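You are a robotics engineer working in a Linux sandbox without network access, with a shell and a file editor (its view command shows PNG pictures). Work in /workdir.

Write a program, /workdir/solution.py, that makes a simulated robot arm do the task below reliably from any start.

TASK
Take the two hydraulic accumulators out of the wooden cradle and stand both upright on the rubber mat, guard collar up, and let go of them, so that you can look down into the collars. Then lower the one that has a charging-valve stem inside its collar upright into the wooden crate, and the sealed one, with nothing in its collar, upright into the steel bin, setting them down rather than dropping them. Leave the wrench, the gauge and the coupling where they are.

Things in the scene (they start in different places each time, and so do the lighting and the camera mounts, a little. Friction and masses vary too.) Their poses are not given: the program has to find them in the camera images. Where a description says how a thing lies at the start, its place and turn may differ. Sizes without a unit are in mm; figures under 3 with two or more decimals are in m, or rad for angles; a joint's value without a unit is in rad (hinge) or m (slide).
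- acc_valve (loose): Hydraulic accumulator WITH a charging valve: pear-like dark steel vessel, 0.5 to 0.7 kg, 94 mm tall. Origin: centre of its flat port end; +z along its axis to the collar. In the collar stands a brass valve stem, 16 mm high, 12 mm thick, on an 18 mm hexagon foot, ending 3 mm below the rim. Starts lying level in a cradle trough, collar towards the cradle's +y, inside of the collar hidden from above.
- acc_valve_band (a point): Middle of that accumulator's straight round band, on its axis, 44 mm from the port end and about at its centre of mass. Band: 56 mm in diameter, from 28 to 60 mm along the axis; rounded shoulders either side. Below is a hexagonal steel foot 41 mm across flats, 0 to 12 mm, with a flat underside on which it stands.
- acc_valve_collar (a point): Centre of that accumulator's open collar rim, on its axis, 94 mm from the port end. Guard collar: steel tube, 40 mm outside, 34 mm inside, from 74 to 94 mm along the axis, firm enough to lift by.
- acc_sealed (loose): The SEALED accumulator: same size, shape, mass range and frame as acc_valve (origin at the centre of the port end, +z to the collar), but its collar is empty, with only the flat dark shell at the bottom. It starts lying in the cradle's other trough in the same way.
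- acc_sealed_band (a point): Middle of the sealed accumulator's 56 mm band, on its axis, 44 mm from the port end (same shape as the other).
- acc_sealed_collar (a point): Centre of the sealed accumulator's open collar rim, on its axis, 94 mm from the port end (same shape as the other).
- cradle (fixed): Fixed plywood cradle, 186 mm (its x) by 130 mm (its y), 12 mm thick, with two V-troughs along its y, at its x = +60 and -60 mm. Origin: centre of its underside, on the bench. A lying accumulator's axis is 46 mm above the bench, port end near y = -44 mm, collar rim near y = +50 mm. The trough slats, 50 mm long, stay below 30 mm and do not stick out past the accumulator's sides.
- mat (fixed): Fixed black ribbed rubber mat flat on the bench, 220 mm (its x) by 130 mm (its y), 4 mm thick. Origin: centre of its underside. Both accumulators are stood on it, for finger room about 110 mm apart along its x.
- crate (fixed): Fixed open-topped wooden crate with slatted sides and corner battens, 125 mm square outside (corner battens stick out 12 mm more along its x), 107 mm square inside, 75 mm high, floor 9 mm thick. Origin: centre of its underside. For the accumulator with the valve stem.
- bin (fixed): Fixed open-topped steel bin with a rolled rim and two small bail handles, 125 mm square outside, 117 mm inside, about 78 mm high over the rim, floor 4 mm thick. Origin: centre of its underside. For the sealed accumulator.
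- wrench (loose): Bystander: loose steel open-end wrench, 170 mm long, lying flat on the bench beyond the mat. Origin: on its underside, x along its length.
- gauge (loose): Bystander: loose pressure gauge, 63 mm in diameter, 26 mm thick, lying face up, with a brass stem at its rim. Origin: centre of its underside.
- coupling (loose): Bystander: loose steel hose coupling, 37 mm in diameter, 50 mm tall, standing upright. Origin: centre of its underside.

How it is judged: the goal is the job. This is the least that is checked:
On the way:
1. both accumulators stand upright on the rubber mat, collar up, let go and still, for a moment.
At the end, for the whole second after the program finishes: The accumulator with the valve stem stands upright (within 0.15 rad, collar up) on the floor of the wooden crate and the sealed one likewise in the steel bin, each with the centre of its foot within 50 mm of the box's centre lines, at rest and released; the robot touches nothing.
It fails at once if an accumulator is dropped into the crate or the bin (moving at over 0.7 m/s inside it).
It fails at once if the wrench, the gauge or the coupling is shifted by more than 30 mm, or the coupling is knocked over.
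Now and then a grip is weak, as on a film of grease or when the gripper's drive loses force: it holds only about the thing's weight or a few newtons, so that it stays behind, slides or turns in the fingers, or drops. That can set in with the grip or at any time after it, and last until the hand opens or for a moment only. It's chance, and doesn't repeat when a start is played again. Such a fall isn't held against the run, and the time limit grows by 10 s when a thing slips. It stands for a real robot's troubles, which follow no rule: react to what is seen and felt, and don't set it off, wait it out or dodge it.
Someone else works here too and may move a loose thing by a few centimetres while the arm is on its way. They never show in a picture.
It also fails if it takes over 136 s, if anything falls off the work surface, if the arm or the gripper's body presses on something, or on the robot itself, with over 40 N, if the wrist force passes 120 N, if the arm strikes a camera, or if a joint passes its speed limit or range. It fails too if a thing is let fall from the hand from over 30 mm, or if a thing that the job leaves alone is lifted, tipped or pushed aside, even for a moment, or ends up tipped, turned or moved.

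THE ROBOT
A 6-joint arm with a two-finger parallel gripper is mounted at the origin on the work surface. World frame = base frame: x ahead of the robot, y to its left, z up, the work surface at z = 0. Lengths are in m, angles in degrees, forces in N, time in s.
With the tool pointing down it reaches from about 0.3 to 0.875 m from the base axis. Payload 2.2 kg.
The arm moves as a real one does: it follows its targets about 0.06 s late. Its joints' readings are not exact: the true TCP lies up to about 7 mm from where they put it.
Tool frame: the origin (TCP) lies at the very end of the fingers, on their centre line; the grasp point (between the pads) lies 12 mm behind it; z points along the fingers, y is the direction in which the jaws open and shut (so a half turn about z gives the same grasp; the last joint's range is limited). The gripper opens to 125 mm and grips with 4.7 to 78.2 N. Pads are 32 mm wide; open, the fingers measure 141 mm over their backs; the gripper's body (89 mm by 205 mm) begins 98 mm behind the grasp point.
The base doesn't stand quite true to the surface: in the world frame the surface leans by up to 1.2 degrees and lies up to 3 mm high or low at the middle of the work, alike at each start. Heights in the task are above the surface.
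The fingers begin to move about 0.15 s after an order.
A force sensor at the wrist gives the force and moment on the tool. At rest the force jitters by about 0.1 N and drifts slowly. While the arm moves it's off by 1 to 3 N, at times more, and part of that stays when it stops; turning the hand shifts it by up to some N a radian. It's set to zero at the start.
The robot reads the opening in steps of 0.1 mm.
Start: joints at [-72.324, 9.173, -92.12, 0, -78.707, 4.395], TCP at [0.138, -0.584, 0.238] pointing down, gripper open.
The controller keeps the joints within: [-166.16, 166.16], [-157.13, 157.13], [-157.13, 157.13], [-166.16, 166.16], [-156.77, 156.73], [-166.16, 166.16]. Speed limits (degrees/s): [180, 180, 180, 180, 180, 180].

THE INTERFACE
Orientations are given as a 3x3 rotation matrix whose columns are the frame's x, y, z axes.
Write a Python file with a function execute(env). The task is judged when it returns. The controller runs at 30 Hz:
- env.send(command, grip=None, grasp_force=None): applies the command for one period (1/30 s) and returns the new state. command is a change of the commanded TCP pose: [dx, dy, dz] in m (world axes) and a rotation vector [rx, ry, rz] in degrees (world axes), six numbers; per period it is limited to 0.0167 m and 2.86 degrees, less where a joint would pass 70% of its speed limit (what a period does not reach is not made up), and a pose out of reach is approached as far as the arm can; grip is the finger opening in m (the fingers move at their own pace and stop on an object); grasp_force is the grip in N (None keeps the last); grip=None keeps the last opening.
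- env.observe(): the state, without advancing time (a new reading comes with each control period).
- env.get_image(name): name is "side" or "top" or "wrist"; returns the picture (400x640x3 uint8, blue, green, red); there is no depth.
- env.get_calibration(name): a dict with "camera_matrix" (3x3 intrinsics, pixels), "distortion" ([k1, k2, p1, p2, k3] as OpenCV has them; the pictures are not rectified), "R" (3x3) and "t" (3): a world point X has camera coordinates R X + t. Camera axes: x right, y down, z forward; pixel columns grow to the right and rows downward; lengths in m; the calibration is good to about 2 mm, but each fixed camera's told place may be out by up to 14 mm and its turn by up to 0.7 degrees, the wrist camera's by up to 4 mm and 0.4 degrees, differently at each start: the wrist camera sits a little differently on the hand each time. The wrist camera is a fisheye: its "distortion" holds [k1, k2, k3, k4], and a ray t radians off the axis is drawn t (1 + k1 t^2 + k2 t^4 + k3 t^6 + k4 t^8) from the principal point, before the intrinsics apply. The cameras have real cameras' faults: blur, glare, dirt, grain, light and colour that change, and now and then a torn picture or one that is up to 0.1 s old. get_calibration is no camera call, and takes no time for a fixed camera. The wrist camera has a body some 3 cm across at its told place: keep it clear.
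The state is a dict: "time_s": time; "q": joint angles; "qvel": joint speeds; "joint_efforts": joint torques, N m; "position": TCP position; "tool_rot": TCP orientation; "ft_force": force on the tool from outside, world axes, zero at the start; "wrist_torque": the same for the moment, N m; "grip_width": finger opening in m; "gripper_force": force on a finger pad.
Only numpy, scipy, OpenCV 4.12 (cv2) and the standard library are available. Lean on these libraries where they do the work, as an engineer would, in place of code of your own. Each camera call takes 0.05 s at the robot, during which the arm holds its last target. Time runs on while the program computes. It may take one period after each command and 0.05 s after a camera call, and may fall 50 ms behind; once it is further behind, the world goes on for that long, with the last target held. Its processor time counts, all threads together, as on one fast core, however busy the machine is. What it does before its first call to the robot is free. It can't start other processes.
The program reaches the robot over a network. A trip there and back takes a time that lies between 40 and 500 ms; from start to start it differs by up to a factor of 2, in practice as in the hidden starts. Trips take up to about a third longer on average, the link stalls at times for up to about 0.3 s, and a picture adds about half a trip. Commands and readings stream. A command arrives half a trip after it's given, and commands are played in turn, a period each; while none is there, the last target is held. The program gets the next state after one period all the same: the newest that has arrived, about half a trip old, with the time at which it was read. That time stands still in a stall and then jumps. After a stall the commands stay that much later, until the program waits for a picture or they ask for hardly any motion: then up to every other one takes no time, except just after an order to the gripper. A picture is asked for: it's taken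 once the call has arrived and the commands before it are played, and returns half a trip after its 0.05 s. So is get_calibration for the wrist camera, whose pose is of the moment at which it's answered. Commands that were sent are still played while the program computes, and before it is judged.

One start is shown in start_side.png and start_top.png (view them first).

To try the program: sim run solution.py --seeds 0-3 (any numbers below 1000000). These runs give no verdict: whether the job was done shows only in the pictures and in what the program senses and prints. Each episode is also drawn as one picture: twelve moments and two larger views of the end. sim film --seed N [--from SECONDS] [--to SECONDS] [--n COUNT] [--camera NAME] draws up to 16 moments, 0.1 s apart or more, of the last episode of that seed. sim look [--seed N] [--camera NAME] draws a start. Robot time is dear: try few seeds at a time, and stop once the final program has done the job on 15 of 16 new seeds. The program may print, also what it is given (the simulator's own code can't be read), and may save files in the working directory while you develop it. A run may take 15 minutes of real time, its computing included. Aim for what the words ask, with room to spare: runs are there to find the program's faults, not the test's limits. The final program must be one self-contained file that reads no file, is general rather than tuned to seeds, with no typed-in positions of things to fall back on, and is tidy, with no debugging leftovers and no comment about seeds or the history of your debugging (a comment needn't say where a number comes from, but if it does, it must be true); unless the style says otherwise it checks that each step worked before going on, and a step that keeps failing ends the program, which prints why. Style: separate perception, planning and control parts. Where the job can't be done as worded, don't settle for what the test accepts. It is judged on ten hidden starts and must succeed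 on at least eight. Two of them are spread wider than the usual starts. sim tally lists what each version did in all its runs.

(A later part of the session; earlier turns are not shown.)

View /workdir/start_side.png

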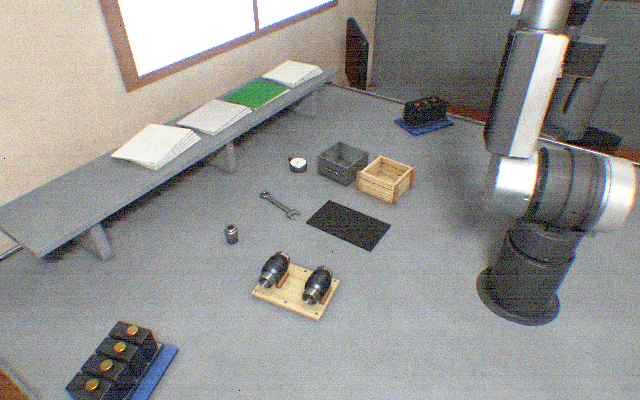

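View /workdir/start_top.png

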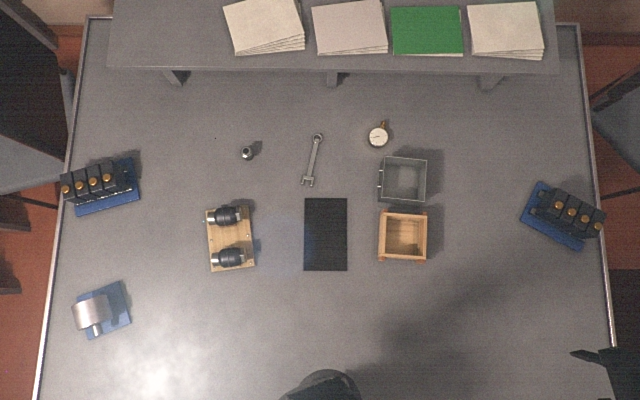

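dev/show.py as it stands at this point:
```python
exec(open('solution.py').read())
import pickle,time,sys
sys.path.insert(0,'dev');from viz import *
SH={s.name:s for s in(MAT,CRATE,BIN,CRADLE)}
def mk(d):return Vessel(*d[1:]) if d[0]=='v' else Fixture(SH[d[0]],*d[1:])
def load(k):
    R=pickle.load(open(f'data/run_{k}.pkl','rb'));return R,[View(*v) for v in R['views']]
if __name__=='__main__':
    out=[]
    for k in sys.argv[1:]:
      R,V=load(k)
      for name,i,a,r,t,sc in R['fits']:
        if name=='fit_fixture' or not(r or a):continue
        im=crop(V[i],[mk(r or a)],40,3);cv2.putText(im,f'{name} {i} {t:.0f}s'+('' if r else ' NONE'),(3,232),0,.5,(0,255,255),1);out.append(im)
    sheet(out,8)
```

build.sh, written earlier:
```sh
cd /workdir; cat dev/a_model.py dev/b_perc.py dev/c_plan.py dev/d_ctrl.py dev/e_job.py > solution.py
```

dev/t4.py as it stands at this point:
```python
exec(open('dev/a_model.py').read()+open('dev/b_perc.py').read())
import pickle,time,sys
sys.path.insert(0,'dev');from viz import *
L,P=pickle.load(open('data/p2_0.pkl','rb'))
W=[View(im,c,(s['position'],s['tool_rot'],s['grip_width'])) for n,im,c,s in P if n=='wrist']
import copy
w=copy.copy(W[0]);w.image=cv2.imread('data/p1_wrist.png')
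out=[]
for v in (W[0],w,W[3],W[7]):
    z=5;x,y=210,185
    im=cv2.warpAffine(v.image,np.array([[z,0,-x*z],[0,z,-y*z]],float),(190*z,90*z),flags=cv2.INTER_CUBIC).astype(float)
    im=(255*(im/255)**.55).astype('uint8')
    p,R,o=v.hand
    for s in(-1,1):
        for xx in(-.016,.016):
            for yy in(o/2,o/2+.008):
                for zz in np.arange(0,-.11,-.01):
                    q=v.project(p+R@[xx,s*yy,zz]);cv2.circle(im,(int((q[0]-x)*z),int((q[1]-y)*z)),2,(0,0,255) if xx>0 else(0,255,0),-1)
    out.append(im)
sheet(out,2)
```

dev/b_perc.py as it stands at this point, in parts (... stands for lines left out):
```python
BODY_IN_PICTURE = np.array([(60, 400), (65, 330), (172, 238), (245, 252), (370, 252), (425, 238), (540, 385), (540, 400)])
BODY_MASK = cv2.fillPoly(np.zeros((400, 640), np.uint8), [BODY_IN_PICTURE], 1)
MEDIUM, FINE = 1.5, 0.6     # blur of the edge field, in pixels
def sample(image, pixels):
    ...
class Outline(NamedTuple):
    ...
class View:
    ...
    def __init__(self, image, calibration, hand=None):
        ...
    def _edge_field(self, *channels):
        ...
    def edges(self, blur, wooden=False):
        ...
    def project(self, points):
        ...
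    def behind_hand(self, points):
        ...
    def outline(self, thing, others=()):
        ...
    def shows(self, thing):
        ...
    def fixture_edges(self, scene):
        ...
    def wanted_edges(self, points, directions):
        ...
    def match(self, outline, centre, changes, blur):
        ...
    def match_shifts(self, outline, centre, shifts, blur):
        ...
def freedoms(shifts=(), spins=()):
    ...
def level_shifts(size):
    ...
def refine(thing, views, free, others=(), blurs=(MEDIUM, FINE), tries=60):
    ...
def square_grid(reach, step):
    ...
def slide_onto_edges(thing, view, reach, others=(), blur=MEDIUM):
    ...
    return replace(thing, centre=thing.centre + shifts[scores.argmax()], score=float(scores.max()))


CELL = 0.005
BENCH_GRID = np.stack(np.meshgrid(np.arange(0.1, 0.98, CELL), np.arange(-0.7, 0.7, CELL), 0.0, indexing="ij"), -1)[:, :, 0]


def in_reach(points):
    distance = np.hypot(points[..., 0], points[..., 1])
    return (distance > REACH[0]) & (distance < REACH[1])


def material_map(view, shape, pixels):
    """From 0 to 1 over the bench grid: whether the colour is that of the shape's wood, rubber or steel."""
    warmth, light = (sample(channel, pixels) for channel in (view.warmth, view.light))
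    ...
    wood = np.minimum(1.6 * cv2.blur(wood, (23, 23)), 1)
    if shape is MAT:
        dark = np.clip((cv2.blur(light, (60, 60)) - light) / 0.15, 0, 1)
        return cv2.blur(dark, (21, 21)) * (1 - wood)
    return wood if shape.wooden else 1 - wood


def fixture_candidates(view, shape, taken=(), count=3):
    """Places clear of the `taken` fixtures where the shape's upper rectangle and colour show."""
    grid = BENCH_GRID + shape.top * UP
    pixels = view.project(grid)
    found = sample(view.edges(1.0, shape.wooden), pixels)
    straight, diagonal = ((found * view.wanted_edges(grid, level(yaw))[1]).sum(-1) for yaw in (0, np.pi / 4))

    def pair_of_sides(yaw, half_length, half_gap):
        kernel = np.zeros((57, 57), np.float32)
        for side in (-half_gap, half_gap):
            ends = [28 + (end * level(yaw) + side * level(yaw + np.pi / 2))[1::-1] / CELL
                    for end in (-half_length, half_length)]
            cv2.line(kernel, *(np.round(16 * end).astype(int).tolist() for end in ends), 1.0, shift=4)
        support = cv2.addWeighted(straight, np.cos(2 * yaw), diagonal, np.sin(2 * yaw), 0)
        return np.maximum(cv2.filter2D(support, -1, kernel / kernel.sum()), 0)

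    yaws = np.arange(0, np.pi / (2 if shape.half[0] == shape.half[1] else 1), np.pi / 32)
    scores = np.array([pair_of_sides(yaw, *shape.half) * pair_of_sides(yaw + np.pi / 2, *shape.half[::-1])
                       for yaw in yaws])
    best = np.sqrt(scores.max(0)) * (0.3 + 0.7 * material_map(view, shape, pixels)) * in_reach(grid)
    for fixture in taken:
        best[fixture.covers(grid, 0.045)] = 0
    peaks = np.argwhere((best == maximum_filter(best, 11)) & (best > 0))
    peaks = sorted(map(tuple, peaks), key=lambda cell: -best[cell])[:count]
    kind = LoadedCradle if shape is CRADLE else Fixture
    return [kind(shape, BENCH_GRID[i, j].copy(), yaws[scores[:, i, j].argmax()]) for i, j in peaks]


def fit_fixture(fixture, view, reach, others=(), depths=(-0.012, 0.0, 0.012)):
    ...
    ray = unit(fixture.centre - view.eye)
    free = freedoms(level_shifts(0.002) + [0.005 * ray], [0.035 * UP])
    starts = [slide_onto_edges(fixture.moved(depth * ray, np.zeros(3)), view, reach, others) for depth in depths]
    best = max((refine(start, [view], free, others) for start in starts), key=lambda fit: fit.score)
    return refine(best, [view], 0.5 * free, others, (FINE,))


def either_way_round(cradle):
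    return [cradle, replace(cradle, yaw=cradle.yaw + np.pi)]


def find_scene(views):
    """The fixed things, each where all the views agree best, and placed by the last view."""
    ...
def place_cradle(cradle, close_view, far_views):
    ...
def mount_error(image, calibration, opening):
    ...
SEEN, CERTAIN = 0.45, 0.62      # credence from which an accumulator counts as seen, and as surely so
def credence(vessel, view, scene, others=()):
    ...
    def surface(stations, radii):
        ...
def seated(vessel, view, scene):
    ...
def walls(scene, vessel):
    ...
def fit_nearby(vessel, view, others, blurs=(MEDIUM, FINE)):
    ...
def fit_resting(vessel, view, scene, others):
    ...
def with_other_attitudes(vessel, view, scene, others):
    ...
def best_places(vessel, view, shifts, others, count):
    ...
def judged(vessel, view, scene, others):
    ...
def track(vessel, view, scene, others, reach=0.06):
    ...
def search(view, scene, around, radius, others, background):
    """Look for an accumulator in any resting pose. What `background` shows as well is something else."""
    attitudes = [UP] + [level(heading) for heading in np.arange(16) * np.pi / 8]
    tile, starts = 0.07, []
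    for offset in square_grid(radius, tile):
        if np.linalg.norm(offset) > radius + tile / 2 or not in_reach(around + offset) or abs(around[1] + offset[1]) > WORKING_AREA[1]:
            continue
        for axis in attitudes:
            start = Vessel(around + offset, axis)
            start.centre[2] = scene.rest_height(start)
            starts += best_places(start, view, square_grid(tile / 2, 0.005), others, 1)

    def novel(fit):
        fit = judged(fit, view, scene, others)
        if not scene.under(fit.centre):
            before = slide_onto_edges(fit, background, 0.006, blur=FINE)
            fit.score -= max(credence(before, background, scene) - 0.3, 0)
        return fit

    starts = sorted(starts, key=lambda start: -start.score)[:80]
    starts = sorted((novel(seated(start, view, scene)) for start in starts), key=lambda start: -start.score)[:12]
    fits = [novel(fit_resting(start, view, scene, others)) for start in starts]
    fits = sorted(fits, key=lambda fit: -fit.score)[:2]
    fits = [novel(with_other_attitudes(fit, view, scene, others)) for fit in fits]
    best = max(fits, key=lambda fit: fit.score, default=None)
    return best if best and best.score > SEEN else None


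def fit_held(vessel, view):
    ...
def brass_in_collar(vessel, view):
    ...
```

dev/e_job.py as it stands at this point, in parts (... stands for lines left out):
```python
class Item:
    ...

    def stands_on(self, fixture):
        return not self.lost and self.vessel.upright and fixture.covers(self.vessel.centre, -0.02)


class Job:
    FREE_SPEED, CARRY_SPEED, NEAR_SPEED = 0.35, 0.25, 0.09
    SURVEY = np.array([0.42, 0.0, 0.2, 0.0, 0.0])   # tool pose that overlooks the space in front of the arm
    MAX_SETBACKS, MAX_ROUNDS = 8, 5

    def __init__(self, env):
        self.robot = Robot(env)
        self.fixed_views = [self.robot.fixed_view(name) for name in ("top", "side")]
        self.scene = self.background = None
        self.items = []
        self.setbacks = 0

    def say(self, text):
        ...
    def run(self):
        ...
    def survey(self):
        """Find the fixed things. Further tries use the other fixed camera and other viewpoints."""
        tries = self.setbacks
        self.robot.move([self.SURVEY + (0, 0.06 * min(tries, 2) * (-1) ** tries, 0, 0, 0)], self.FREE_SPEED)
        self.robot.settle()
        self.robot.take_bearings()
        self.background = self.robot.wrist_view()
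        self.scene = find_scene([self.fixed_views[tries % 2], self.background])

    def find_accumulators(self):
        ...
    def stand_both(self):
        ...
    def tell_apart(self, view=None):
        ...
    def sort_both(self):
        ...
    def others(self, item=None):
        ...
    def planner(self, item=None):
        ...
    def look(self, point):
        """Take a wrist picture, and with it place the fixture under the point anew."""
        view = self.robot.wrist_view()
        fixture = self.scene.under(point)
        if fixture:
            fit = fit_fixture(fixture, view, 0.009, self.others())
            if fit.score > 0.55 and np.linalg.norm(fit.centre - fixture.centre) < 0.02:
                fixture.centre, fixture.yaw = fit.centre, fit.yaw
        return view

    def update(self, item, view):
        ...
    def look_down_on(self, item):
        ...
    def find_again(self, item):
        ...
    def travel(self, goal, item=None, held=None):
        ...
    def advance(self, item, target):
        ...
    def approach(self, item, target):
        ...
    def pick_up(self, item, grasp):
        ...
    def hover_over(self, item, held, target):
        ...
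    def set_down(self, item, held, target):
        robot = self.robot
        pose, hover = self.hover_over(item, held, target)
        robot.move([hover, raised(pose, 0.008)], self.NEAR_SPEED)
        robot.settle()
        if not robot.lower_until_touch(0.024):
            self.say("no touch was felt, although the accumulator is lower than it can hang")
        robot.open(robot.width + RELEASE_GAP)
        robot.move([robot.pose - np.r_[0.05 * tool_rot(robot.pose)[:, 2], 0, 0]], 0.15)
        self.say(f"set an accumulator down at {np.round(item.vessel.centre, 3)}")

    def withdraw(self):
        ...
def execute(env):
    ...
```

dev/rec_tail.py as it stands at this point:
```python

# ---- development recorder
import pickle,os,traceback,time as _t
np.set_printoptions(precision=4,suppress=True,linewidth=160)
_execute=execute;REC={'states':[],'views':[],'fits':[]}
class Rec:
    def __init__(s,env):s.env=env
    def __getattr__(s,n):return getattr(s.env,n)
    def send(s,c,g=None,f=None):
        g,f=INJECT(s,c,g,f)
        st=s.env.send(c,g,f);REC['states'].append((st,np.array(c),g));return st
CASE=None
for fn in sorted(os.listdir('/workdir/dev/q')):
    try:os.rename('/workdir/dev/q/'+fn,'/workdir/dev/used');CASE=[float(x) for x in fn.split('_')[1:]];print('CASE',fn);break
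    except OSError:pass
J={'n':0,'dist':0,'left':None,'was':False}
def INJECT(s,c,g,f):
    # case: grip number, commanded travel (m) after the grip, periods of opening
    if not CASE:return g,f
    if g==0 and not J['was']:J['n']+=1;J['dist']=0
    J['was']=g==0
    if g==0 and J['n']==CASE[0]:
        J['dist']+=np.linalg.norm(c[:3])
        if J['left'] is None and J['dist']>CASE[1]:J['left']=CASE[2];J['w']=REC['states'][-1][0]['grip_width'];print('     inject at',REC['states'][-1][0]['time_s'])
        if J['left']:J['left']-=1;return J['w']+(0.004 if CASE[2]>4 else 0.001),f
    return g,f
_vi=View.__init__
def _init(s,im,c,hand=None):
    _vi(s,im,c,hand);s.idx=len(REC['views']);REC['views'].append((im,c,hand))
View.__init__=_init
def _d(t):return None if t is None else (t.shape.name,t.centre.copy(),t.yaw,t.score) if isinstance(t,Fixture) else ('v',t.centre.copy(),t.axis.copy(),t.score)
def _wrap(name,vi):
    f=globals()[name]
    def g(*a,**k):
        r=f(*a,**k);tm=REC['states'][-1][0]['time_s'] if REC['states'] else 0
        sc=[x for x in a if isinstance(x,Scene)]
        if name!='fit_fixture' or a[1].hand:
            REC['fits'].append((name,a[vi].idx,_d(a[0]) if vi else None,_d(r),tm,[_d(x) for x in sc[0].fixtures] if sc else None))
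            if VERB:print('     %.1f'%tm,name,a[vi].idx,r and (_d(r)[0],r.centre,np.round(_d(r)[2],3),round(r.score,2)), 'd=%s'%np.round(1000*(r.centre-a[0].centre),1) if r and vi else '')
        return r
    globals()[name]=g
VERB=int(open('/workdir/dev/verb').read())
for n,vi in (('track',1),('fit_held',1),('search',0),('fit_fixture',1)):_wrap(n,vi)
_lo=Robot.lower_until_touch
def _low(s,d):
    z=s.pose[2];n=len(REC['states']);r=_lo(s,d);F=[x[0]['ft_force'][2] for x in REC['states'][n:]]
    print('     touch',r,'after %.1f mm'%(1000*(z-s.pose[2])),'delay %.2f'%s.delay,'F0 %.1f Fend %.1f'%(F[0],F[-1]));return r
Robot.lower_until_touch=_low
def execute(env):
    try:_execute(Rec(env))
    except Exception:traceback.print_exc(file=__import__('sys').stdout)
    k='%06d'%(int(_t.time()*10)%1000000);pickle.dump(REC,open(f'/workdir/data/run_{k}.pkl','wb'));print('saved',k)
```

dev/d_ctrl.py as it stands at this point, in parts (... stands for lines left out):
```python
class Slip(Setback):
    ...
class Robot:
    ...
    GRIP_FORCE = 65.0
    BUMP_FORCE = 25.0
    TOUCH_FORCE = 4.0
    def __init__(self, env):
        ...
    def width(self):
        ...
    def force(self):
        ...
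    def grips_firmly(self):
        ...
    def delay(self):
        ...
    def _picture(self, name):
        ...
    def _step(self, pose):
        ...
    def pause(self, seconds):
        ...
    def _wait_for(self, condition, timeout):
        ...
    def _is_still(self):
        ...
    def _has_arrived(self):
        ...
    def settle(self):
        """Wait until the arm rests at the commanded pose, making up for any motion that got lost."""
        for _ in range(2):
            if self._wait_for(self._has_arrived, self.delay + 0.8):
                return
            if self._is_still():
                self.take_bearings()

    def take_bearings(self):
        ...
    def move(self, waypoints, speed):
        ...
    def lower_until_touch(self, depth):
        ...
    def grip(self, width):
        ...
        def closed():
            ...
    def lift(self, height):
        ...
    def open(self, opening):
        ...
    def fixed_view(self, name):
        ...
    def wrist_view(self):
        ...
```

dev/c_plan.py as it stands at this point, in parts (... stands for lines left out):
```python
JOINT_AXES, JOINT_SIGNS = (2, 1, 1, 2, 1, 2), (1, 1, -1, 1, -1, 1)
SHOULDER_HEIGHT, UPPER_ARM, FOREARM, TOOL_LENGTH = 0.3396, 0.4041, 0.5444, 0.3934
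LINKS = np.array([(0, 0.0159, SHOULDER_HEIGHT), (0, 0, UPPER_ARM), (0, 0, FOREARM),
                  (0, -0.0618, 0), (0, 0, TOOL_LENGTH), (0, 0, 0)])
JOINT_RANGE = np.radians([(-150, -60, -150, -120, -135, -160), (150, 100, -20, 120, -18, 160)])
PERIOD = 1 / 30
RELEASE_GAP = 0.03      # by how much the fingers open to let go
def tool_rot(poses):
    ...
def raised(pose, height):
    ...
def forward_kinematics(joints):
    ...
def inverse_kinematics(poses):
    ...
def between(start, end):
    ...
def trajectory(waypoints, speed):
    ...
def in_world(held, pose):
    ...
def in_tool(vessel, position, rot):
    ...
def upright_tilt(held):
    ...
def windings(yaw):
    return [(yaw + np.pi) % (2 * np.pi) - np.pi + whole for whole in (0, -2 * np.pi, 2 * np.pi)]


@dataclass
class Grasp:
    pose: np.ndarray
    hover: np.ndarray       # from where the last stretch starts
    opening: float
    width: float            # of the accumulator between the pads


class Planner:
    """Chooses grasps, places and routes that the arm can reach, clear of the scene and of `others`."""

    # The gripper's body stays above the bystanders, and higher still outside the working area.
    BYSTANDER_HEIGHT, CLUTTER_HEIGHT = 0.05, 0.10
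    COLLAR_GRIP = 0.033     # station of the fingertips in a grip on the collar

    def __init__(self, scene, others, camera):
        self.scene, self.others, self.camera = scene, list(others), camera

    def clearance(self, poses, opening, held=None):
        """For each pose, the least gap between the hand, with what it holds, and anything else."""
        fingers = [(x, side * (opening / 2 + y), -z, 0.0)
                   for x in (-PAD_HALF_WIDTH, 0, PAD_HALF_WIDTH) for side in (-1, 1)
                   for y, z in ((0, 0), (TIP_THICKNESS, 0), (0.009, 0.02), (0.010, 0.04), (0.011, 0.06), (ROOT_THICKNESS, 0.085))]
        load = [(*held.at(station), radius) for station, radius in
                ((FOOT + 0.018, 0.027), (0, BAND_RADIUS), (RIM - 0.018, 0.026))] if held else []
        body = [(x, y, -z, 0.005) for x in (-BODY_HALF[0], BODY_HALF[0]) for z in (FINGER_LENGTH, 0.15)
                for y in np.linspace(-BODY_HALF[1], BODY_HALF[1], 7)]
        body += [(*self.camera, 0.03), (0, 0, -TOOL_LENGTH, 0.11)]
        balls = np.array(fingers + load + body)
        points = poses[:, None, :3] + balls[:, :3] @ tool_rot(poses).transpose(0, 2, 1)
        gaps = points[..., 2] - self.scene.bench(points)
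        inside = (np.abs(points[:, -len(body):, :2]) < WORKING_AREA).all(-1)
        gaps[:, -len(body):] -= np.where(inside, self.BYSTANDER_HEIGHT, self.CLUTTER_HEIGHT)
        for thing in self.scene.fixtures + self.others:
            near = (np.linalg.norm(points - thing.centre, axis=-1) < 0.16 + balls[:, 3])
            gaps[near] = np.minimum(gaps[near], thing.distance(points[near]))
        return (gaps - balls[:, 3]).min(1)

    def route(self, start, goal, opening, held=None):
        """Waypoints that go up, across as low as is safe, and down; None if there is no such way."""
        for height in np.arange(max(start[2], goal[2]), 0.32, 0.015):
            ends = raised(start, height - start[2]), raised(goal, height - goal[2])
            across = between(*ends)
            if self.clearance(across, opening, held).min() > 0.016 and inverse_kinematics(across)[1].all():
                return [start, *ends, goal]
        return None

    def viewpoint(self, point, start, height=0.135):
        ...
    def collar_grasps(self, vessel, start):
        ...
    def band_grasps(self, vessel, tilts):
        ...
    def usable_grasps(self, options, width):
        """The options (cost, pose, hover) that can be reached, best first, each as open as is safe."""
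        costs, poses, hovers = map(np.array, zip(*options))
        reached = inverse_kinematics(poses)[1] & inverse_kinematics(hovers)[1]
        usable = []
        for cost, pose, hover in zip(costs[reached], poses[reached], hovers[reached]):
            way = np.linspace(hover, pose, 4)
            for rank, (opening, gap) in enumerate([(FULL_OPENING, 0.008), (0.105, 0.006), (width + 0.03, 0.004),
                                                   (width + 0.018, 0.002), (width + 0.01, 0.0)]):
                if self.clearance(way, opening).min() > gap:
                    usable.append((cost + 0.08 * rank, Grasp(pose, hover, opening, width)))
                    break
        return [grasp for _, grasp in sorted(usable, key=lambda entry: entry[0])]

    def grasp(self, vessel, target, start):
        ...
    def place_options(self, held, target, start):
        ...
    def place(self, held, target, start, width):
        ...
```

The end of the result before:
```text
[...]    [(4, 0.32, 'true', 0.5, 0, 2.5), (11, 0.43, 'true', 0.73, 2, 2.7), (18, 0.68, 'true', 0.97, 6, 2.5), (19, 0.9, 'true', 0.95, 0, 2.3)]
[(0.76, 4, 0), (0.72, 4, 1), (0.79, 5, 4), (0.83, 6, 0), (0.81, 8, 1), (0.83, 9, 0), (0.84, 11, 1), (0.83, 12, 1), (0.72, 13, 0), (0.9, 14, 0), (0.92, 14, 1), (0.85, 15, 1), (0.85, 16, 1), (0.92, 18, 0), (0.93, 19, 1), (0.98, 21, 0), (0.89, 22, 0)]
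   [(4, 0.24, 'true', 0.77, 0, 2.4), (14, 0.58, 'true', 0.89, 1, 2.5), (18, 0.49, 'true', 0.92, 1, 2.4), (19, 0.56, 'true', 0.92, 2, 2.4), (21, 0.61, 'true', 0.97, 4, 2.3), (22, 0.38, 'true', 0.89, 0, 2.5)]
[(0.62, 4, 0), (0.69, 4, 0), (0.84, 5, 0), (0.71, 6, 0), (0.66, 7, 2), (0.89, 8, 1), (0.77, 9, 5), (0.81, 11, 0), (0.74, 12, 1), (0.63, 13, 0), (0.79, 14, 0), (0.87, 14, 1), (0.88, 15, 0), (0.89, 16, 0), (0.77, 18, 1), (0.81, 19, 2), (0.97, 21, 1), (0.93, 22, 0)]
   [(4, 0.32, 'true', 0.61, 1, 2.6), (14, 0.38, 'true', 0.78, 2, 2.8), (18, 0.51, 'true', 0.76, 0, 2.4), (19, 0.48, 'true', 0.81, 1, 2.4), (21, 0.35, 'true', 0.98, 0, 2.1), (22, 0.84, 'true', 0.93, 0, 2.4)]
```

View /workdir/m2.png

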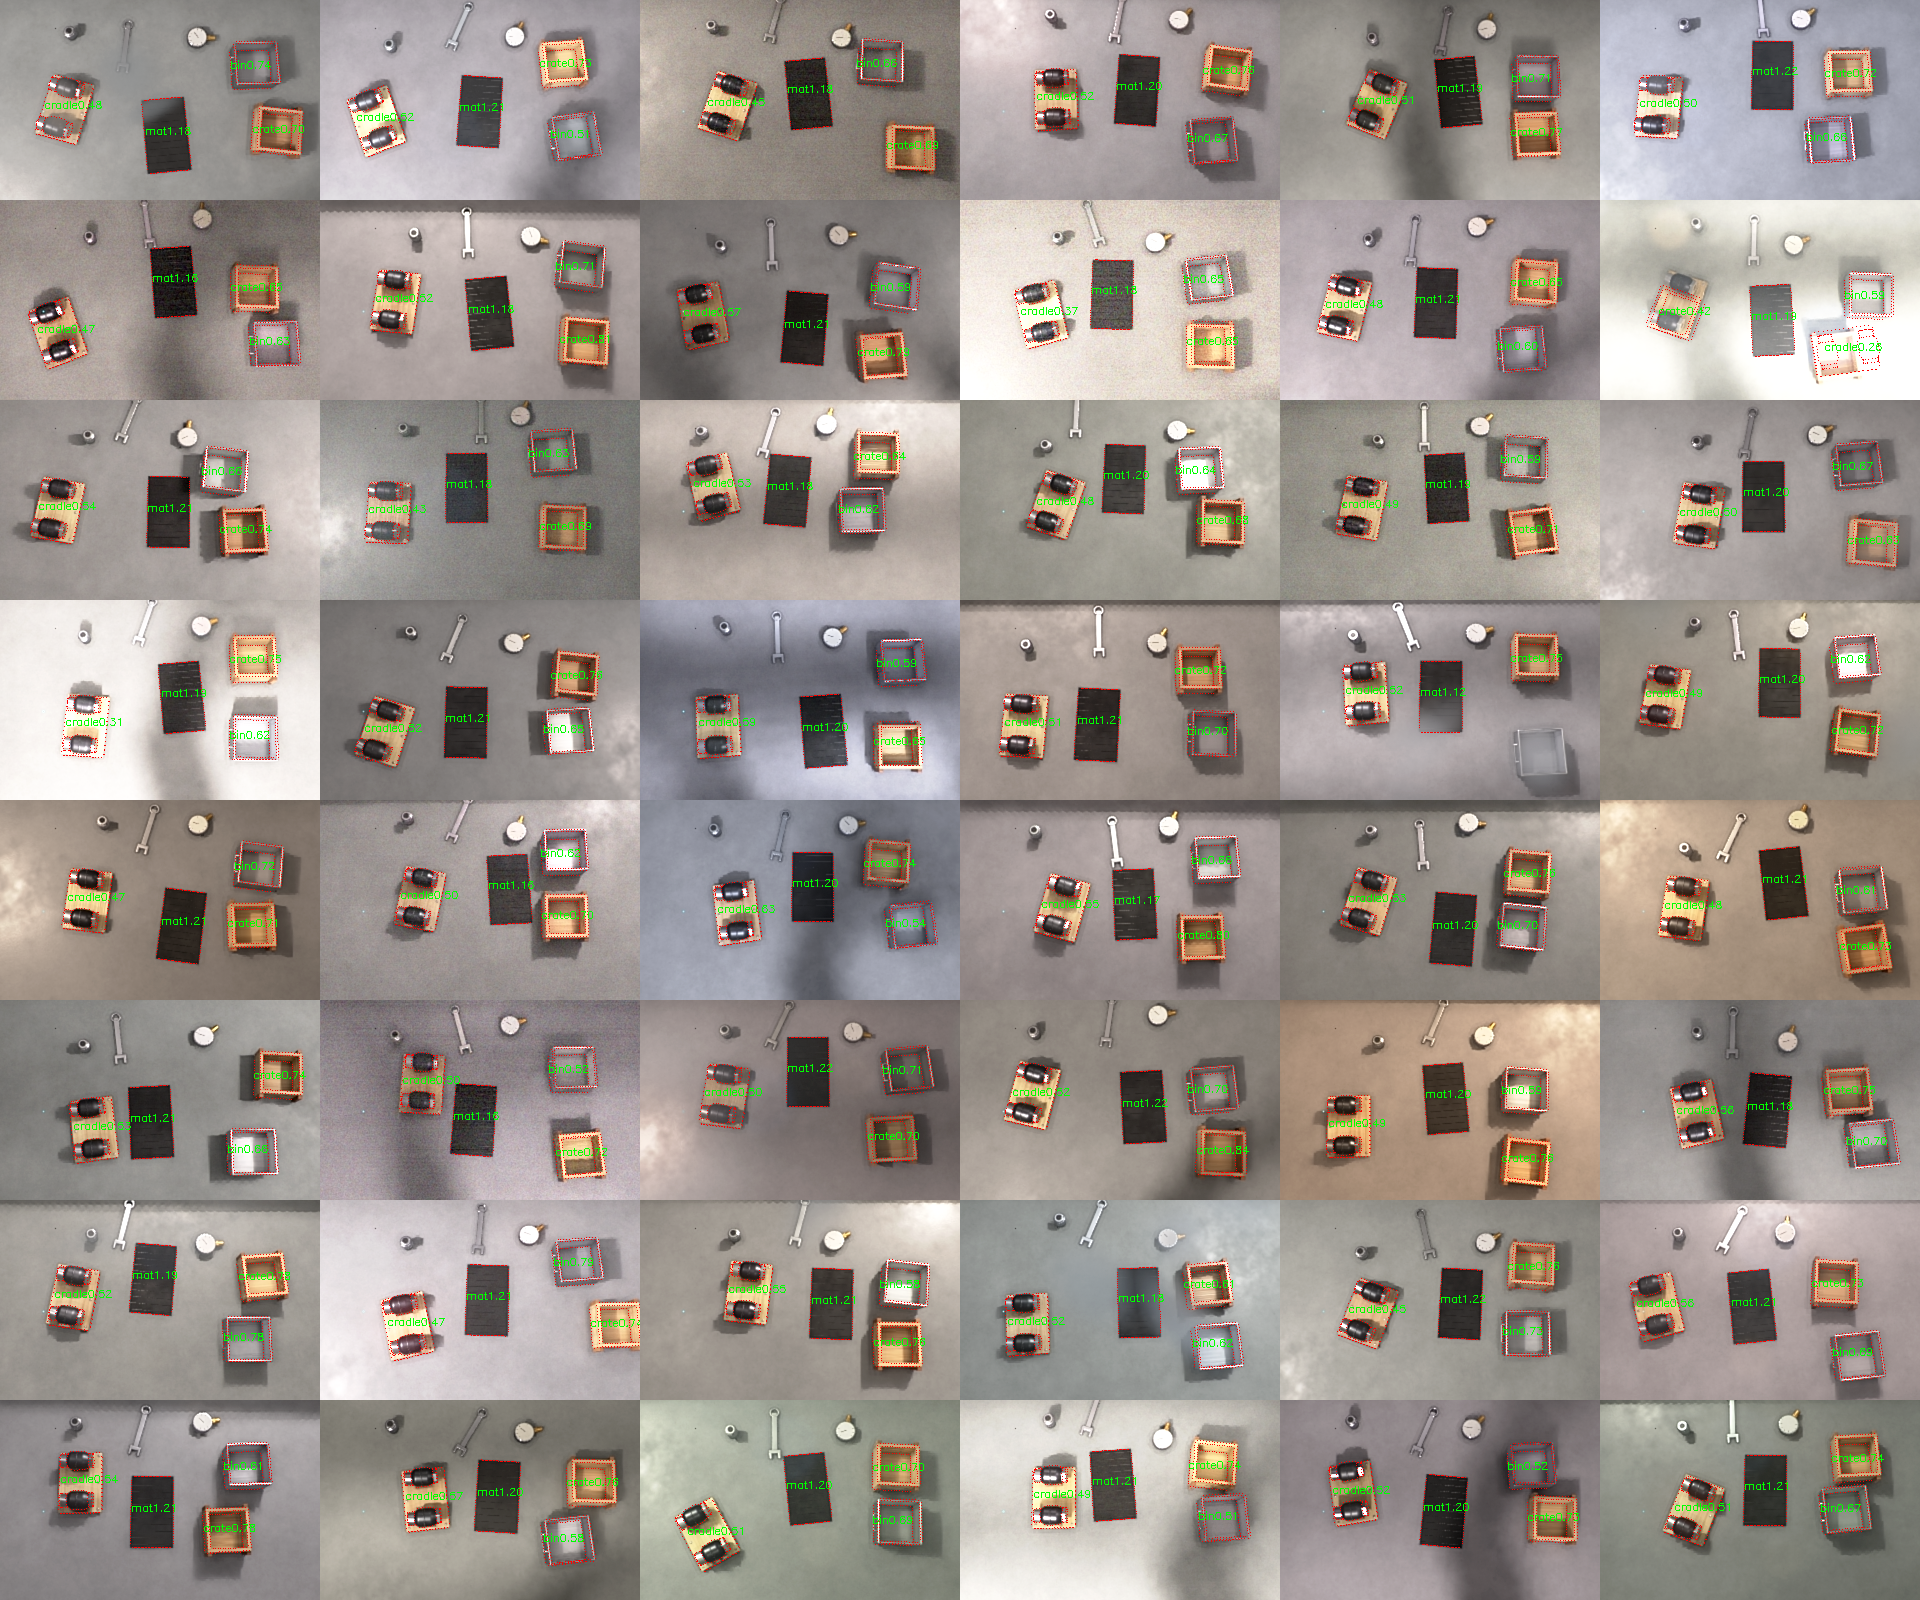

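```bash
cd /workdir; python3 - <<'E'
def sub(s,a,b):
    assert s.count(a)==1,(a,s.count(a));return s.replace(a,b)
s=open('dev/b_perc.py').read()
s=sub(s,'''def in_reach(points):
    distance = np.hypot(points[..., 0], points[..., 1])
    return (distance > REACH[0]) & (distance < REACH[1])''','''def in_reach(points):
    distance = np.hypot(points[..., 0], points[..., 1])
    return (distance > REACH[0]) & (distance < REACH[1]) & (np.abs(points[..., :2]) < WORKING_AREA).all(-1)''')
s=sub(s," or abs(around[1] + offset[1]) > WORKING_AREA[1]","")
s=sub(s,"taken=(), count=3","taken, count=2")
open('dev/b_perc.py','w').write(s)
s=open('dev/e_job.py').read()
s=sub(s,"find_scene([self.fixed_views[tries % 2], self.background])","find_scene([*self.fixed_views, self.background])")
s=sub(s,'Further tries use the other fixed camera and other viewpoints.','Further tries take new pictures, from a little to one side.')
s=sub(s,"        tries = self.setbacks\n","        tries = self.setbacks\n        if tries:\n            self.robot.move([self.start], self.FREE_SPEED)\n        self.fixed_views = [self.robot.fixed_view(name) for name in (\"top\", \"side\")]\n")
s=sub(s,'''        self.fixed_views = [self.robot.fixed_view(name) for name in ("top", "side")]
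        self.scene = self.background = None''','''        self.start = self.robot.pose    # out of the fixed cameras' way
        self.scene = self.fixed_views = self.background = None''')
s=sub(s,"[0.42, 0.0, 0.2,","[0.40, 0.0, 0.2,")
open('dev/e_job.py','w').write(s)
s=open('dev/rec_tail.py').read()
s=sub(s,"a[1].hand:","(a[1].hand and len(REC['views'])>4):")
open('dev/rec_tail.py','w').write(s)
E
touch dev/q/a_3_0.12_9 dev/q/b_4_0.2_9 dev/q/c_1_0.25_9 dev/q/d_2_0.17_4; sh dev/build.sh; sim run dev/rec.py --seeds 12,14,25,28
```

```text
seed 12: ran (116.11 s, 9.37 s of it while the program computed)
  peaks (forces smoothed over 0.04 s; joint_speed as a share of its limit): {'wrist_N': 53.74, 'joint_speed': 0.49}
  printed:
    CASE a_3_0.12_9
         touch True after 11.8 mm delay 0.36 F0 -6.5 Fend 5.6
      25.4 s  set an accumulator down at [ 0.461 -0.003  0.043]
         touch True after -2.0 mm delay 0.36 F0 18.5 Fend 37.9
      41.9 s  set an accumulator down at [0.578 0.004 0.031]
      46.7 s  both stand on the mat
      46.7 s  brass in the collars: [ 0.32 -0.02]
         inject at 52.2083
      54.3 s  setback: the accumulator slipped out of the fingers
      55.8 s  found it lying at [ 0.359 -0.109  0.02 ]
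         touch True after 10.4 mm delay 0.36 F0 -6.8 Fend 6.4
      74.0 s  set an accumulator down at [0.456 0.341 0.036]
         touch True after 12.3 mm delay 0.36 F0 -6.4 Fend 5.8
      86.4 s  set an accumulator down at [ 0.458 -0.002  0.043]
         touch True after 12.5 mm delay 0.36 F0 -7.0 Fend 10.0
      98.6 s  set an accumulator down at [ 0.457 -0.221  0.05 ]
         touch True after 6.9 mm delay 0.36 F0 -5.7 Fend 8.8
     110.4 s  set an accumulator down at [ 0.638 -0.166  0.042]
     114.5 s  done: both accumulators stand in their boxes
    saved 236423
seed 14: ran (86.89 s, 6.15 s of it while the program computed)
  peaks (forces smoothed over 0.04 s; joint_speed as a share of its limit): {'wrist_N': 16.13, 'joint_speed': 0.49}
  printed:
    CASE c_1_0.25_9
         inject at 26.5667
         touch True after 9.0 mm delay 0.47 F0 -6.3 Fend 3.6
      28.2 s  set an accumulator down at [0.505 0.067 0.043]
         touch True after 10.5 mm delay 0.47 F0 -4.7 Fend 3.3
      44.5 s  set an accumulator down at [0.624 0.059 0.043]
      48.5 s  both stand on the mat
      48.5 s  brass in the collars: [-0.02  0.29]
         touch True after 22.8 mm delay 0.47 F0 -6.1 Fend 6.6
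      63.1 s  set an accumulator down at [ 0.502 -0.156  0.054]
         touch True after 11.6 mm delay 0.47 F0 -4.8 Fend 4.6
      79.4 s  set an accumulator down at [ 0.673 -0.204  0.053]
      85.3 s  done: both accumulators stand in their boxes
    saved 236179
seed 25: ran (78.65 s, 7.82 s of it while the program computed)
  peaks (forces smoothed over 0.04 s; joint_speed as a share of its limit): {'wrist_N': 21.27, 'joint_speed': 0.49}
  printed:
    CASE b_4_0.2_9
         touch True after 11.5 mm delay 0.48 F0 -5.9 Fend 5.4
      28.3 s  set an accumulator down at [ 0.51  -0.062  0.046]
         touch True after 12.7 mm delay 0.48 F0 -5.4 Fend 5.7
      44.1 s  set an accumulator down at [ 0.626 -0.057  0.046]
      47.2 s  both stand on the mat
      47.2 s  brass in the collars: [ 0.33 -0.01]
         touch True after 17.1 mm delay 0.48 F0 -6.3 Fend 5.2
      60.9 s  set an accumulator down at [ 0.471 -0.219  0.054]
         inject at 67.8917
      70.7 s  setback: the accumulator slipped out of the fingers
      72.2 s  found it standing at [ 0.671 -0.225  0.047]
      77.0 s  done: both accumulators stand in their boxes
    saved 236107
seed 28: ran (104.31 s, 10.78 s of it while the program computed)
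  peaks (forces smoothed over 0.04 s; joint_speed as a share of its limit): {'wrist_N': 22.99, 'joint_speed': 0.49}
  printed:
    CASE d_2_0.17_4
         touch True after 9.0 mm delay 0.52 F0 -5.7 Fend 6.0
      30.5 s  set an accumulator down at [0.539 0.002 0.042]
         inject at 41.1833
      43.8 s  setback: the accumulator slipped out of the fingers
      47.9 s  found it lying at [0.504 0.164 0.021]
         touch True after 12.4 mm delay 0.53 F0 -7.3 Fend 4.1
      67.6 s  set an accumulator down at [0.423 0.008 0.045]
      70.8 s  both stand on the mat
      70.8 s  brass in the collars: [ 0.22 -0.02]
         touch True after 12.3 mm delay 0.53 F0 -5.0 Fend 3.2
      85.3 s  set an accumulator down at [ 0.646 -0.217  0.054]
         touch True after 8.3 mm delay 0.53 F0 -7.0 Fend 4.5
      99.0 s  set an accumulator down at [ 0.482 -0.196  0.044]
     102.6 s  done: both accumulators stand in their boxes
    saved 236369
seed 12 drawn, picture: /workdir/pics/film_15_12.png
seed 14 drawn, picture: /workdir/pics/film_15_14.png
seed 25 drawn, picture: /workdir/pics/film_15_25.png
seed 28 drawn, picture: /workdir/pics/film_15_28.png
4 run
```

```bash
cd /workdir; cat > dev/t12.py <<'E'
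import sys;sys.path.insert(0,'dev')
from show import *
np.set_printoptions(precision=1,suppress=True,linewidth=160)
out=[]
for k in sys.argv[1:]:
  R,V=load(k);print(k)
  H={i for n,i,*_ in R['fits'] if n=='fit_held'}
  for name,i,a,r,t,sc in R['fits']:
    if i in H and name!='track':
        d=(r[1]-a[1])*1e3;print('  ',name,i,round(t),r[0],r[1]*1e3,d,round(r[3],2))
        if abs(d[2])>5:out.append(crop(V[i],[mk(r)],66,3))
sheet(out,5)
E
python3 dev/t12.py 236423 236179 236107 236369
```

View /workdir/m.png

```text
236423
   fit_fixture 7 21 mat [519.4  -3.   -4.5] [ 4.1 -1.3  3.2] 0.76
   fit_held 7 21 v [456.7  -0.7  65.5] [-0.6  1.   0.1] 0.68
   fit_fixture 10 35 mat [520.5   3.  -16.9] [  1.1   6.  -12.4] 0.57
   fit_held 10 35 v [576.3  -1.3  68.7] [-1.1  1.2  0.2] 0.71
   fit_fixture 11 37 mat [522.2   4.8 -20.5] [ 1.8  1.8 -3.5] 0.5
   fit_held 11 37 v [578.1   4.4  55.9] [-0.3  0.7 -0.1] 0.72
   fit_fixture 18 70 cradle [515.7 332.2  -9.9] [-1.6 -0.1 -3.1] 0.96
   fit_held 18 70 v [457.9 340.7  64.1] [-0.  -0.2 -0.1] 0.66
   fit_fixture 21 82 mat [520.8  -1.8  -3.8] [4.7 0.4 1.5] 0.49
   fit_held 21 82 v [456.9  -1.7  68.1] [-1.2  0.8  0.5] 0.72
   fit_fixture 24 94 crate [ 456.7 -220.8   -3.4] [-0.6 -0.2  1.5] 0.7
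   fit_held 24 94 v [ 457.3 -220.8  138.3] [-0.  -0.2 -0.7] 0.86
   fit_fixture 27 106 bin [ 638.2 -168.4    0.3] [-0.  -2.3  6.4] 0.54
   fit_held 27 106 v [ 637.8 -166.   138.3] [-0.4  0.1 -0.5] 0.85
236179
   fit_fixture 7 24 mat [570.7  65.9 -12.5] [ 7.5  2.2 -7. ] 0.43
   fit_held 7 24 v [503.4  66.7  67.1] [-1.9 -0.1 -0.5] 0.64
   fit_fixture 10 40 mat [566.2  61.6  -4.9] [ 3.  -2.1  0.6] 0.66
   fit_held 10 40 v [620.4  59.9  66.6] [-0.8 -0.8 -0.9] 0.73
   fit_fixture 14 56 bin [ 501.7 -156.3    6.4] [-1.1  0.2 11.3] 0.57
   fit_held 14 56 v [ 502.2 -155.3  140. ] [-0.5  1.3 -0. ] 0.79
   fit_fixture 17 74 crate [ 673.  -203.9    0.1] [-2.6 -0.9  7. ] 0.68
   fit_held 17 74 v [ 675.1 -202.2  136.7] [-0.5  0.8 -0.4] 0.79
236107
   fit_fixture 7 23 mat [567.9 -59.4  -2.5] [ 2.5 -1.8  3. ] 0.75
   fit_held 7 23 v [507.  -58.1  68.3] [-0.4  1.8  0.8] 0.67
   fit_fixture 10 39 mat [567.7 -60.3  -5.1] [-0.2 -0.9 -2.7] 0.52
   fit_held 10 39 v [624.7 -56.3  70.8] [-1.1  0.8  0.3] 0.7
   fit_fixture 14 54 crate [ 470.9 -219.2    0.7] [-0.6 -0.2  6.1] 0.71
   fit_held 14 54 v [ 471.5 -217.6  138.6] [-0.   1.4  0. ] 0.79
   fit_fixture 17 69 bin [ 669.8 -228.3   -1.8] [-6.7  4.2 13.2] 0.59
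   fit_held 17 69 v [ 676.3 -234.8  129.9] [-0.1 -2.3 -0.1] 0.16
236369
   fit_fixture 7 25 mat [481.2   5.6  -5.8] [ 1.8  0.7 -0.8] 0.74
   fit_held 7 25 v [535.4   1.3  67.2] [-1.9  0.1 -0.7] 0.59
   fit_fixture 13 62 mat [481.    4.9  -2.6] [-0.1 -0.7  3.3] 0.55
   fit_held 13 62 v [423.7   9.4  66.6] [ 0.4  0.2 -0.5] 0.58
   fit_fixture 17 79 crate [ 646.  -216.9    1.3] [-1.6 -1.   3.1] 0.64
   fit_held 17 79 v [ 647.4 -216.4  141.7] [-0.2 -0.5 -0.5] 0.72
   fit_fixture 20 93 bin [ 482.1 -195.6   -3.6] [-1.6  0.4 -1. ] 0.59
   fit_held 20 93 v [ 483.3 -196.3  142. ] [-0.3 -0.4 -0.4] 0.7
```

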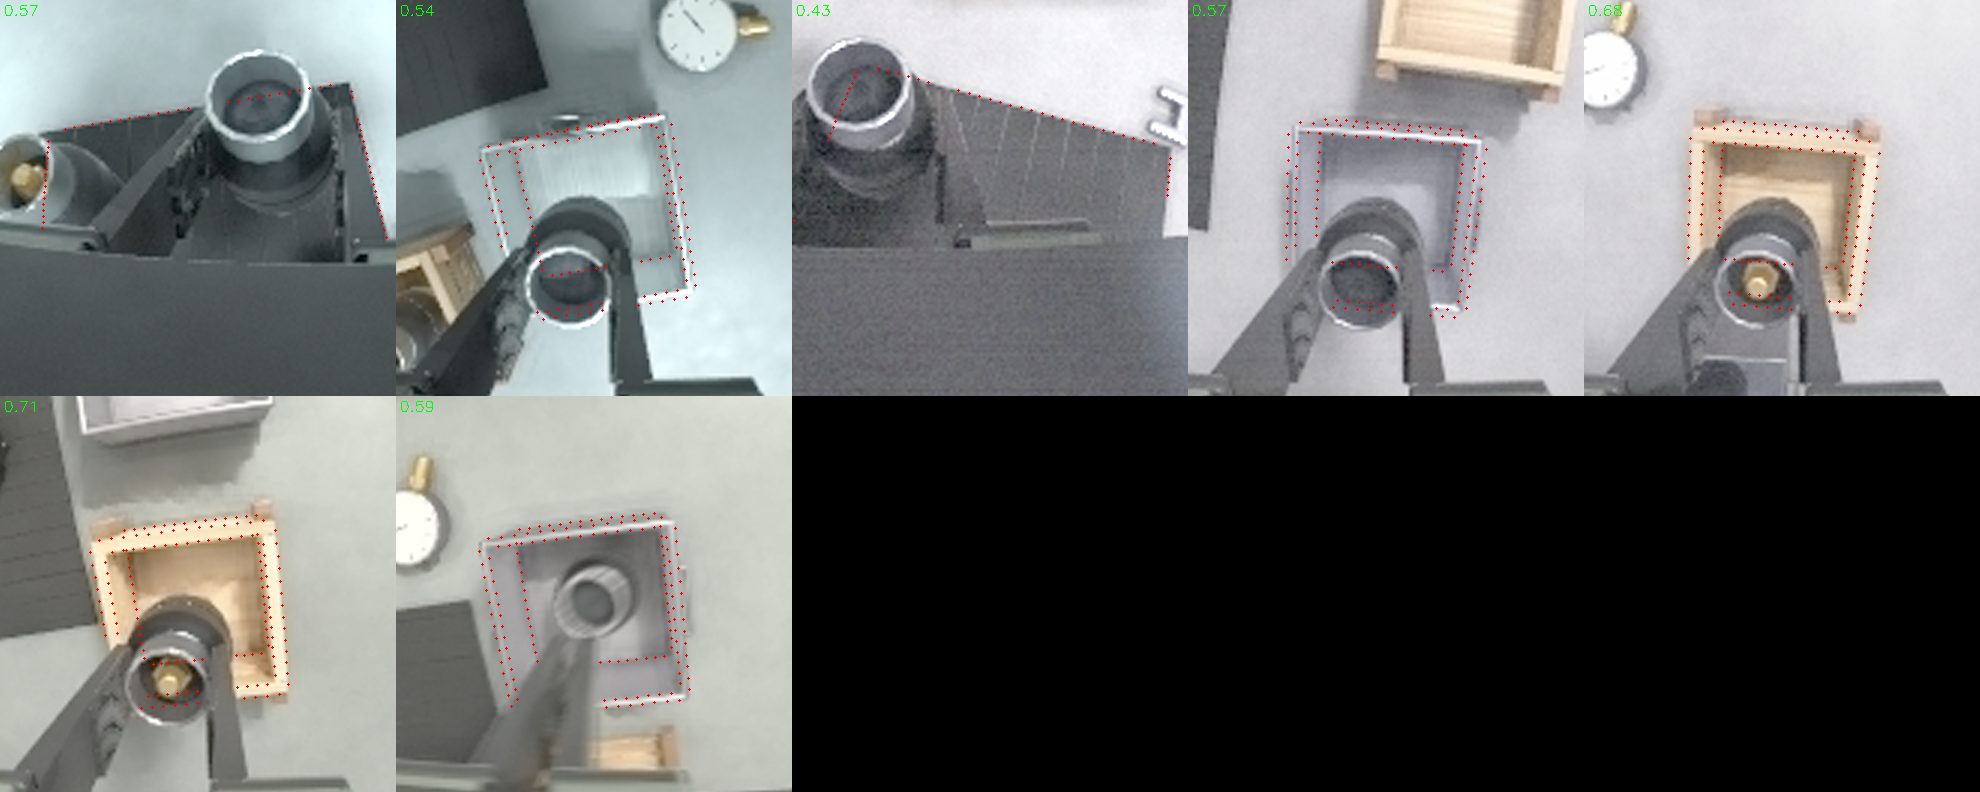

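```bash
cd /workdir; python3 - <<'E'
def sub(s,a,b):
    assert s.count(a)==1,(a,s.count(a));return s.replace(a,b)
s=open('dev/b_perc.py').read()
s=sub(s,'''def either_way_round''','''def refit_fixture(fixture, view, others):
    """The fixture as a close view shows it, or as it was if that view is no good."""
    if fixture.shape in (CRATE, BIN):   # one view of a box tells its height poorly
        fit = refine(slide_onto_edges(fixture, view, 0.012, others), [view], freedoms(level_shifts(0.002), [0.03 * UP]), others)
    elif view.shows(fixture):
        fit = fit_fixture(fixture, view, 0.009, others, depths=(0,))
    else:
        return fixture
    least_score = 0.75 if fixture.shape is MAT else 0.45
    change = fit.centre - fixture.centre
    return fit if fit.score > least_score and np.linalg.norm(change) < 0.018 and abs(change[2]) < 0.007 else fixture


def either_way_round''')
open('dev/b_perc.py','w').write(s)
s=open('dev/e_job.py').read()
s=sub(s,'''            fit = fit_fixture(fixture, view, 0.009, self.others())
            if fit.score > 0.55 and np.linalg.norm(fit.centre - fixture.centre) < 0.02:
                fixture.centre, fixture.yaw = fit.centre, fit.yaw
''','''            fit = refit_fixture(fixture, view, self.others())
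            fixture.centre, fixture.yaw = fit.centre, fit.yaw
''')
s=sub(s,'''        robot.move([hover, raised(pose, 0.008)], self.NEAR_SPEED)
        robot.settle()
        if not robot.lower_until_touch(0.024):''','''        hanging = robot.force[2]
        robot.move([hover, raised(pose, 0.007)], self.NEAR_SPEED)
        robot.settle()
        if robot.force[2] > hanging + 10:   # it has landed early, and is being pressed down
            robot.move([raised(robot.pose, 0.012)], self.NEAR_SPEED)
            robot.settle()
        if not robot.lower_until_touch(0.024):''')
open('dev/e_job.py','w').write(s)
s=open('dev/d_ctrl.py').read()
s=sub(s,"            if self._is_still():\n","            if self._is_still() and not self.holding:\n")
open('dev/d_ctrl.py','w').write(s)
s=open('dev/c_plan.py').read()
s=sub(s,"    # The gripper's body stays above the bystanders, and higher still outside the working area.","    # Bystanders may be anywhere on the bare bench, and taller things outside the working area.\n    # The gripper's body always stays above them, and so do the fingers and their load in transit.")
s=sub(s,"def clearance(self, poses, opening, held=None):","def clearance(self, poses, opening, held=None, transit=False):")
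s=sub(s,'''        inside = (np.abs(points[:, -len(body):, :2]) < WORKING_AREA).all(-1)
        gaps[:, -len(body):] -= np.where(inside, self.BYSTANDER_HEIGHT, self.CLUTTER_HEIGHT)
''','''        inside = (np.abs(points[..., :2]) < WORKING_AREA).all(-1)
        first = 0 if transit else -len(body)
        gaps[:, first:] -= np.where(inside, self.BYSTANDER_HEIGHT, self.CLUTTER_HEIGHT)[:, first:]
''')
s=sub(s,"self.clearance(across, opening, held).min() > 0.016","self.clearance(across, opening, held, transit=True).min() > 0.014")
s=sub(s,"        for height in np.arange(max(start[2], goal[2]), 0.32, 0.015):","        if np.linalg.norm((goal - start)[:2]) < 0.01 and np.abs(goal - start)[3:].max() < 0.05:\n            return [start, goal]\n        for height in np.arange(max(start[2], goal[2]), 0.32, 0.01):")
s=sub(s,'''            for rank, (opening, gap) in enumerate([(FULL_OPENING, 0.008), (0.105, 0.006), (width + 0.03, 0.004),
                                                   (width + 0.018, 0.002), (width + 0.01, 0.0)]):
''','''            choices = [(width + 0.028, 0.004), (width + 0.018, 0.002), (width + 0.01, 0.0)]
            if pose[2] - self.scene.bench(pose[:3]) > self.BYSTANDER_HEIGHT + 0.015:
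                choices = [(FULL_OPENING, 0.008), (0.1, 0.006)] + choices
            for rank, (opening, gap) in enumerate(choices):
''')
open('dev/c_plan.py','w').write(s)
E
sh dev/build.sh; python3 - <<'E'
import pickle,glob,numpy as np
for f in sorted(glob.glob('/workdir/data/run_*')):
    R=pickle.load(open(f,'rb'))
    print(f[-10:],[(i,round(t),np.round((r[1]-a[1])*1e3).tolist()) for n,i,a,r,t,sc in R['fits'] if n=='track' and r and np.linalg.norm(r[1]-a[1])>.011][:5])
E
touch dev/q/a_3_0.2_9 dev/q/b_2_0.27_3 dev/q/c_1_0.1_3; sim run dev/rec.py --seeds 4,30,31,37
```

```text
228495.pkl [(9, 26, [-2.0, 19.0, 4.0]), (10, 29, [2.0, -17.0, -3.0])]
230560.pkl []
230661.pkl []
230726.pkl []
230767.pkl []
231969.pkl []
232004.pkl [(4, 9, [-1.0, 7.0, -14.0]), (4, 9, [-3.0, 3.0, -10.0]), (5, 12, [-2.0, -10.0, -6.0])]
232113.pkl [(8, 23, [-1.0, -11.0, -1.0])]
232161.pkl [(20, 69, [-2.0, 10.0, -27.0]), (22, 74, [-5.0, -6.0, 13.0]), (24, 81, [5.0, 4.0, -11.0]), (31, 107, [-2.0, 9.0, -26.0])]
236107.pkl []
236179.pkl []
236369.pkl []
236423.pkl [(12, 46, [-3.0, -1.0, 11.0])]
seed 4: ran (99.37 s, 11.71 s of it while the program computed)
  peaks (forces smoothed over 0.04 s; joint_speed as a share of its limit): {'wrist_N': 22.08, 'joint_speed': 0.49}
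  printed:
    CASE a_3_0.2_9
         touch True after 7.7 mm delay 0.34 F0 -6.4 Fend 9.2
      24.1 s  set an accumulator down at [ 0.53  -0.016  0.04 ]
         touch True after 5.2 mm delay 0.34 F0 -5.3 Fend 8.2
      36.9 s  set an accumulator down at [ 0.645 -0.001  0.04 ]
      39.6 s  both stand on the mat
      39.6 s  brass in the collars: [ 0.34 -0.01]
         inject at 45.3583
      47.4 s  setback: the accumulator slipped out of the fingers
      51.7 s  found it lying at [ 0.429 -0.021  0.02 ]
      58.7 s  the accumulator has moved
         touch True after 8.5 mm delay 0.34 F0 -6.1 Fend 5.8
      70.2 s  set an accumulator down at [ 0.53  -0.018  0.043]
         touch True after 7.2 mm delay 0.34 F0 -6.2 Fend 9.4
      82.0 s  set an accumulator down at [ 0.454 -0.239  0.045]
         touch True after 1.4 mm delay 0.34 F0 -5.4 Fend 9.5
      93.4 s  set an accumulator down at [ 0.624 -0.248  0.04 ]
      97.8 s  done: both accumulators stand in their boxes
    saved 238063
seed 30: ran (81.07 s, 7.78 s of it while the program computed)
  peaks (forces smoothed over 0.04 s; joint_speed as a share of its limit): {'wrist_N': 23.67, 'joint_speed': 0.48}
  printed:
    CASE c_1_0.1_3
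         inject at 19.0917
      21.1 s  setback: the accumulator slipped out of the fingers
      23.4 s  found it standing at [0.426 0.137 0.034]
         touch True after 9.5 mm delay 0.37 F0 -7.0 Fend 5.5
      36.1 s  set an accumulator down at [0.441 0.058 0.041]
         touch True after 9.1 mm delay 0.37 F0 -5.7 Fend 5.8
      49.2 s  set an accumulator down at [0.557 0.063 0.041]
      52.2 s  both stand on the mat
      52.2 s  brass in the collars: [-0.04  0.3 ]
         touch True after 2.1 mm delay 0.37 F0 -7.3 Fend 12.1
      63.4 s  set an accumulator down at [ 0.401 -0.227  0.038]
         touch True after 6.7 mm delay 0.37 F0 -4.6 Fend 6.6
      76.1 s  set an accumulator down at [ 0.624 -0.324  0.045]
      79.5 s  done: both accumulators stand in their boxes
    saved 237961
seed 31: ran (70.66 s, 6.21 s of it while the program computed)
  peaks (forces smoothed over 0.04 s; joint_speed as a share of its limit): {'wrist_N': 21.42, 'joint_speed': 0.48}
  printed:
         touch True after 6.2 mm delay 0.34 F0 -7.2 Fend 6.0
      24.4 s  set an accumulator down at [0.561 0.031 0.04 ]
         touch True after 6.6 mm delay 0.34 F0 -6.6 Fend 9.3
      37.9 s  set an accumulator down at [0.445 0.036 0.04 ]
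      40.9 s  both stand on the mat
      40.9 s  brass in the collars: [ 0.33 -0.04]
         touch True after 11.2 mm delay 0.34 F0 -6.9 Fend 11.7
      53.1 s  set an accumulator down at [ 0.402 -0.28   0.053]
         touch True after 10.8 mm delay 0.34 F0 -6.5 Fend 5.6
      65.8 s  set an accumulator down at [ 0.662 -0.264  0.045]
      69.1 s  done: both accumulators stand in their boxes
    saved 237825
seed 37: ran (86.38 s, 6.16 s of it while the program computed)
  peaks (forces smoothed over 0.04 s; joint_speed as a share of its limit): {'wrist_N': 33.21, 'joint_speed': 0.49}
  printed:
    CASE b_2_0.27_3
         touch True after 7.8 mm delay 0.47 F0 -6.8 Fend 4.5
      27.2 s  set an accumulator down at [0.504 0.033 0.039]
         inject at 36.6833
         touch True after 7.9 mm delay 0.48 F0 -6.0 Fend 4.5
      51.8 s  set an accumulator down at [0.62  0.029 0.039]
      54.8 s  both stand on the mat
      54.8 s  brass in the collars: [ 0.26 -0.03]
         touch True after 5.7 mm delay 0.48 F0 -6.0 Fend 4.0
      68.1 s  set an accumulator down at [ 0.473 -0.344  0.044]
         touch True after 2.8 mm delay 0.48 F0 -5.9 Fend 3.9
      81.3 s  set an accumulator down at [ 0.668 -0.24   0.04 ]
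      84.7 s  done: both accumulators stand in their boxes
    saved 237977
seed 4 drawn, picture: /workdir/pics/film_19_4.png
seed 30 drawn, picture: /workdir/pics/film_19_30.png
seed 31 drawn, picture: /workdir/pics/film_19_31.png
seed 37 drawn, picture: /workdir/pics/film_19_37.png
4 run
```

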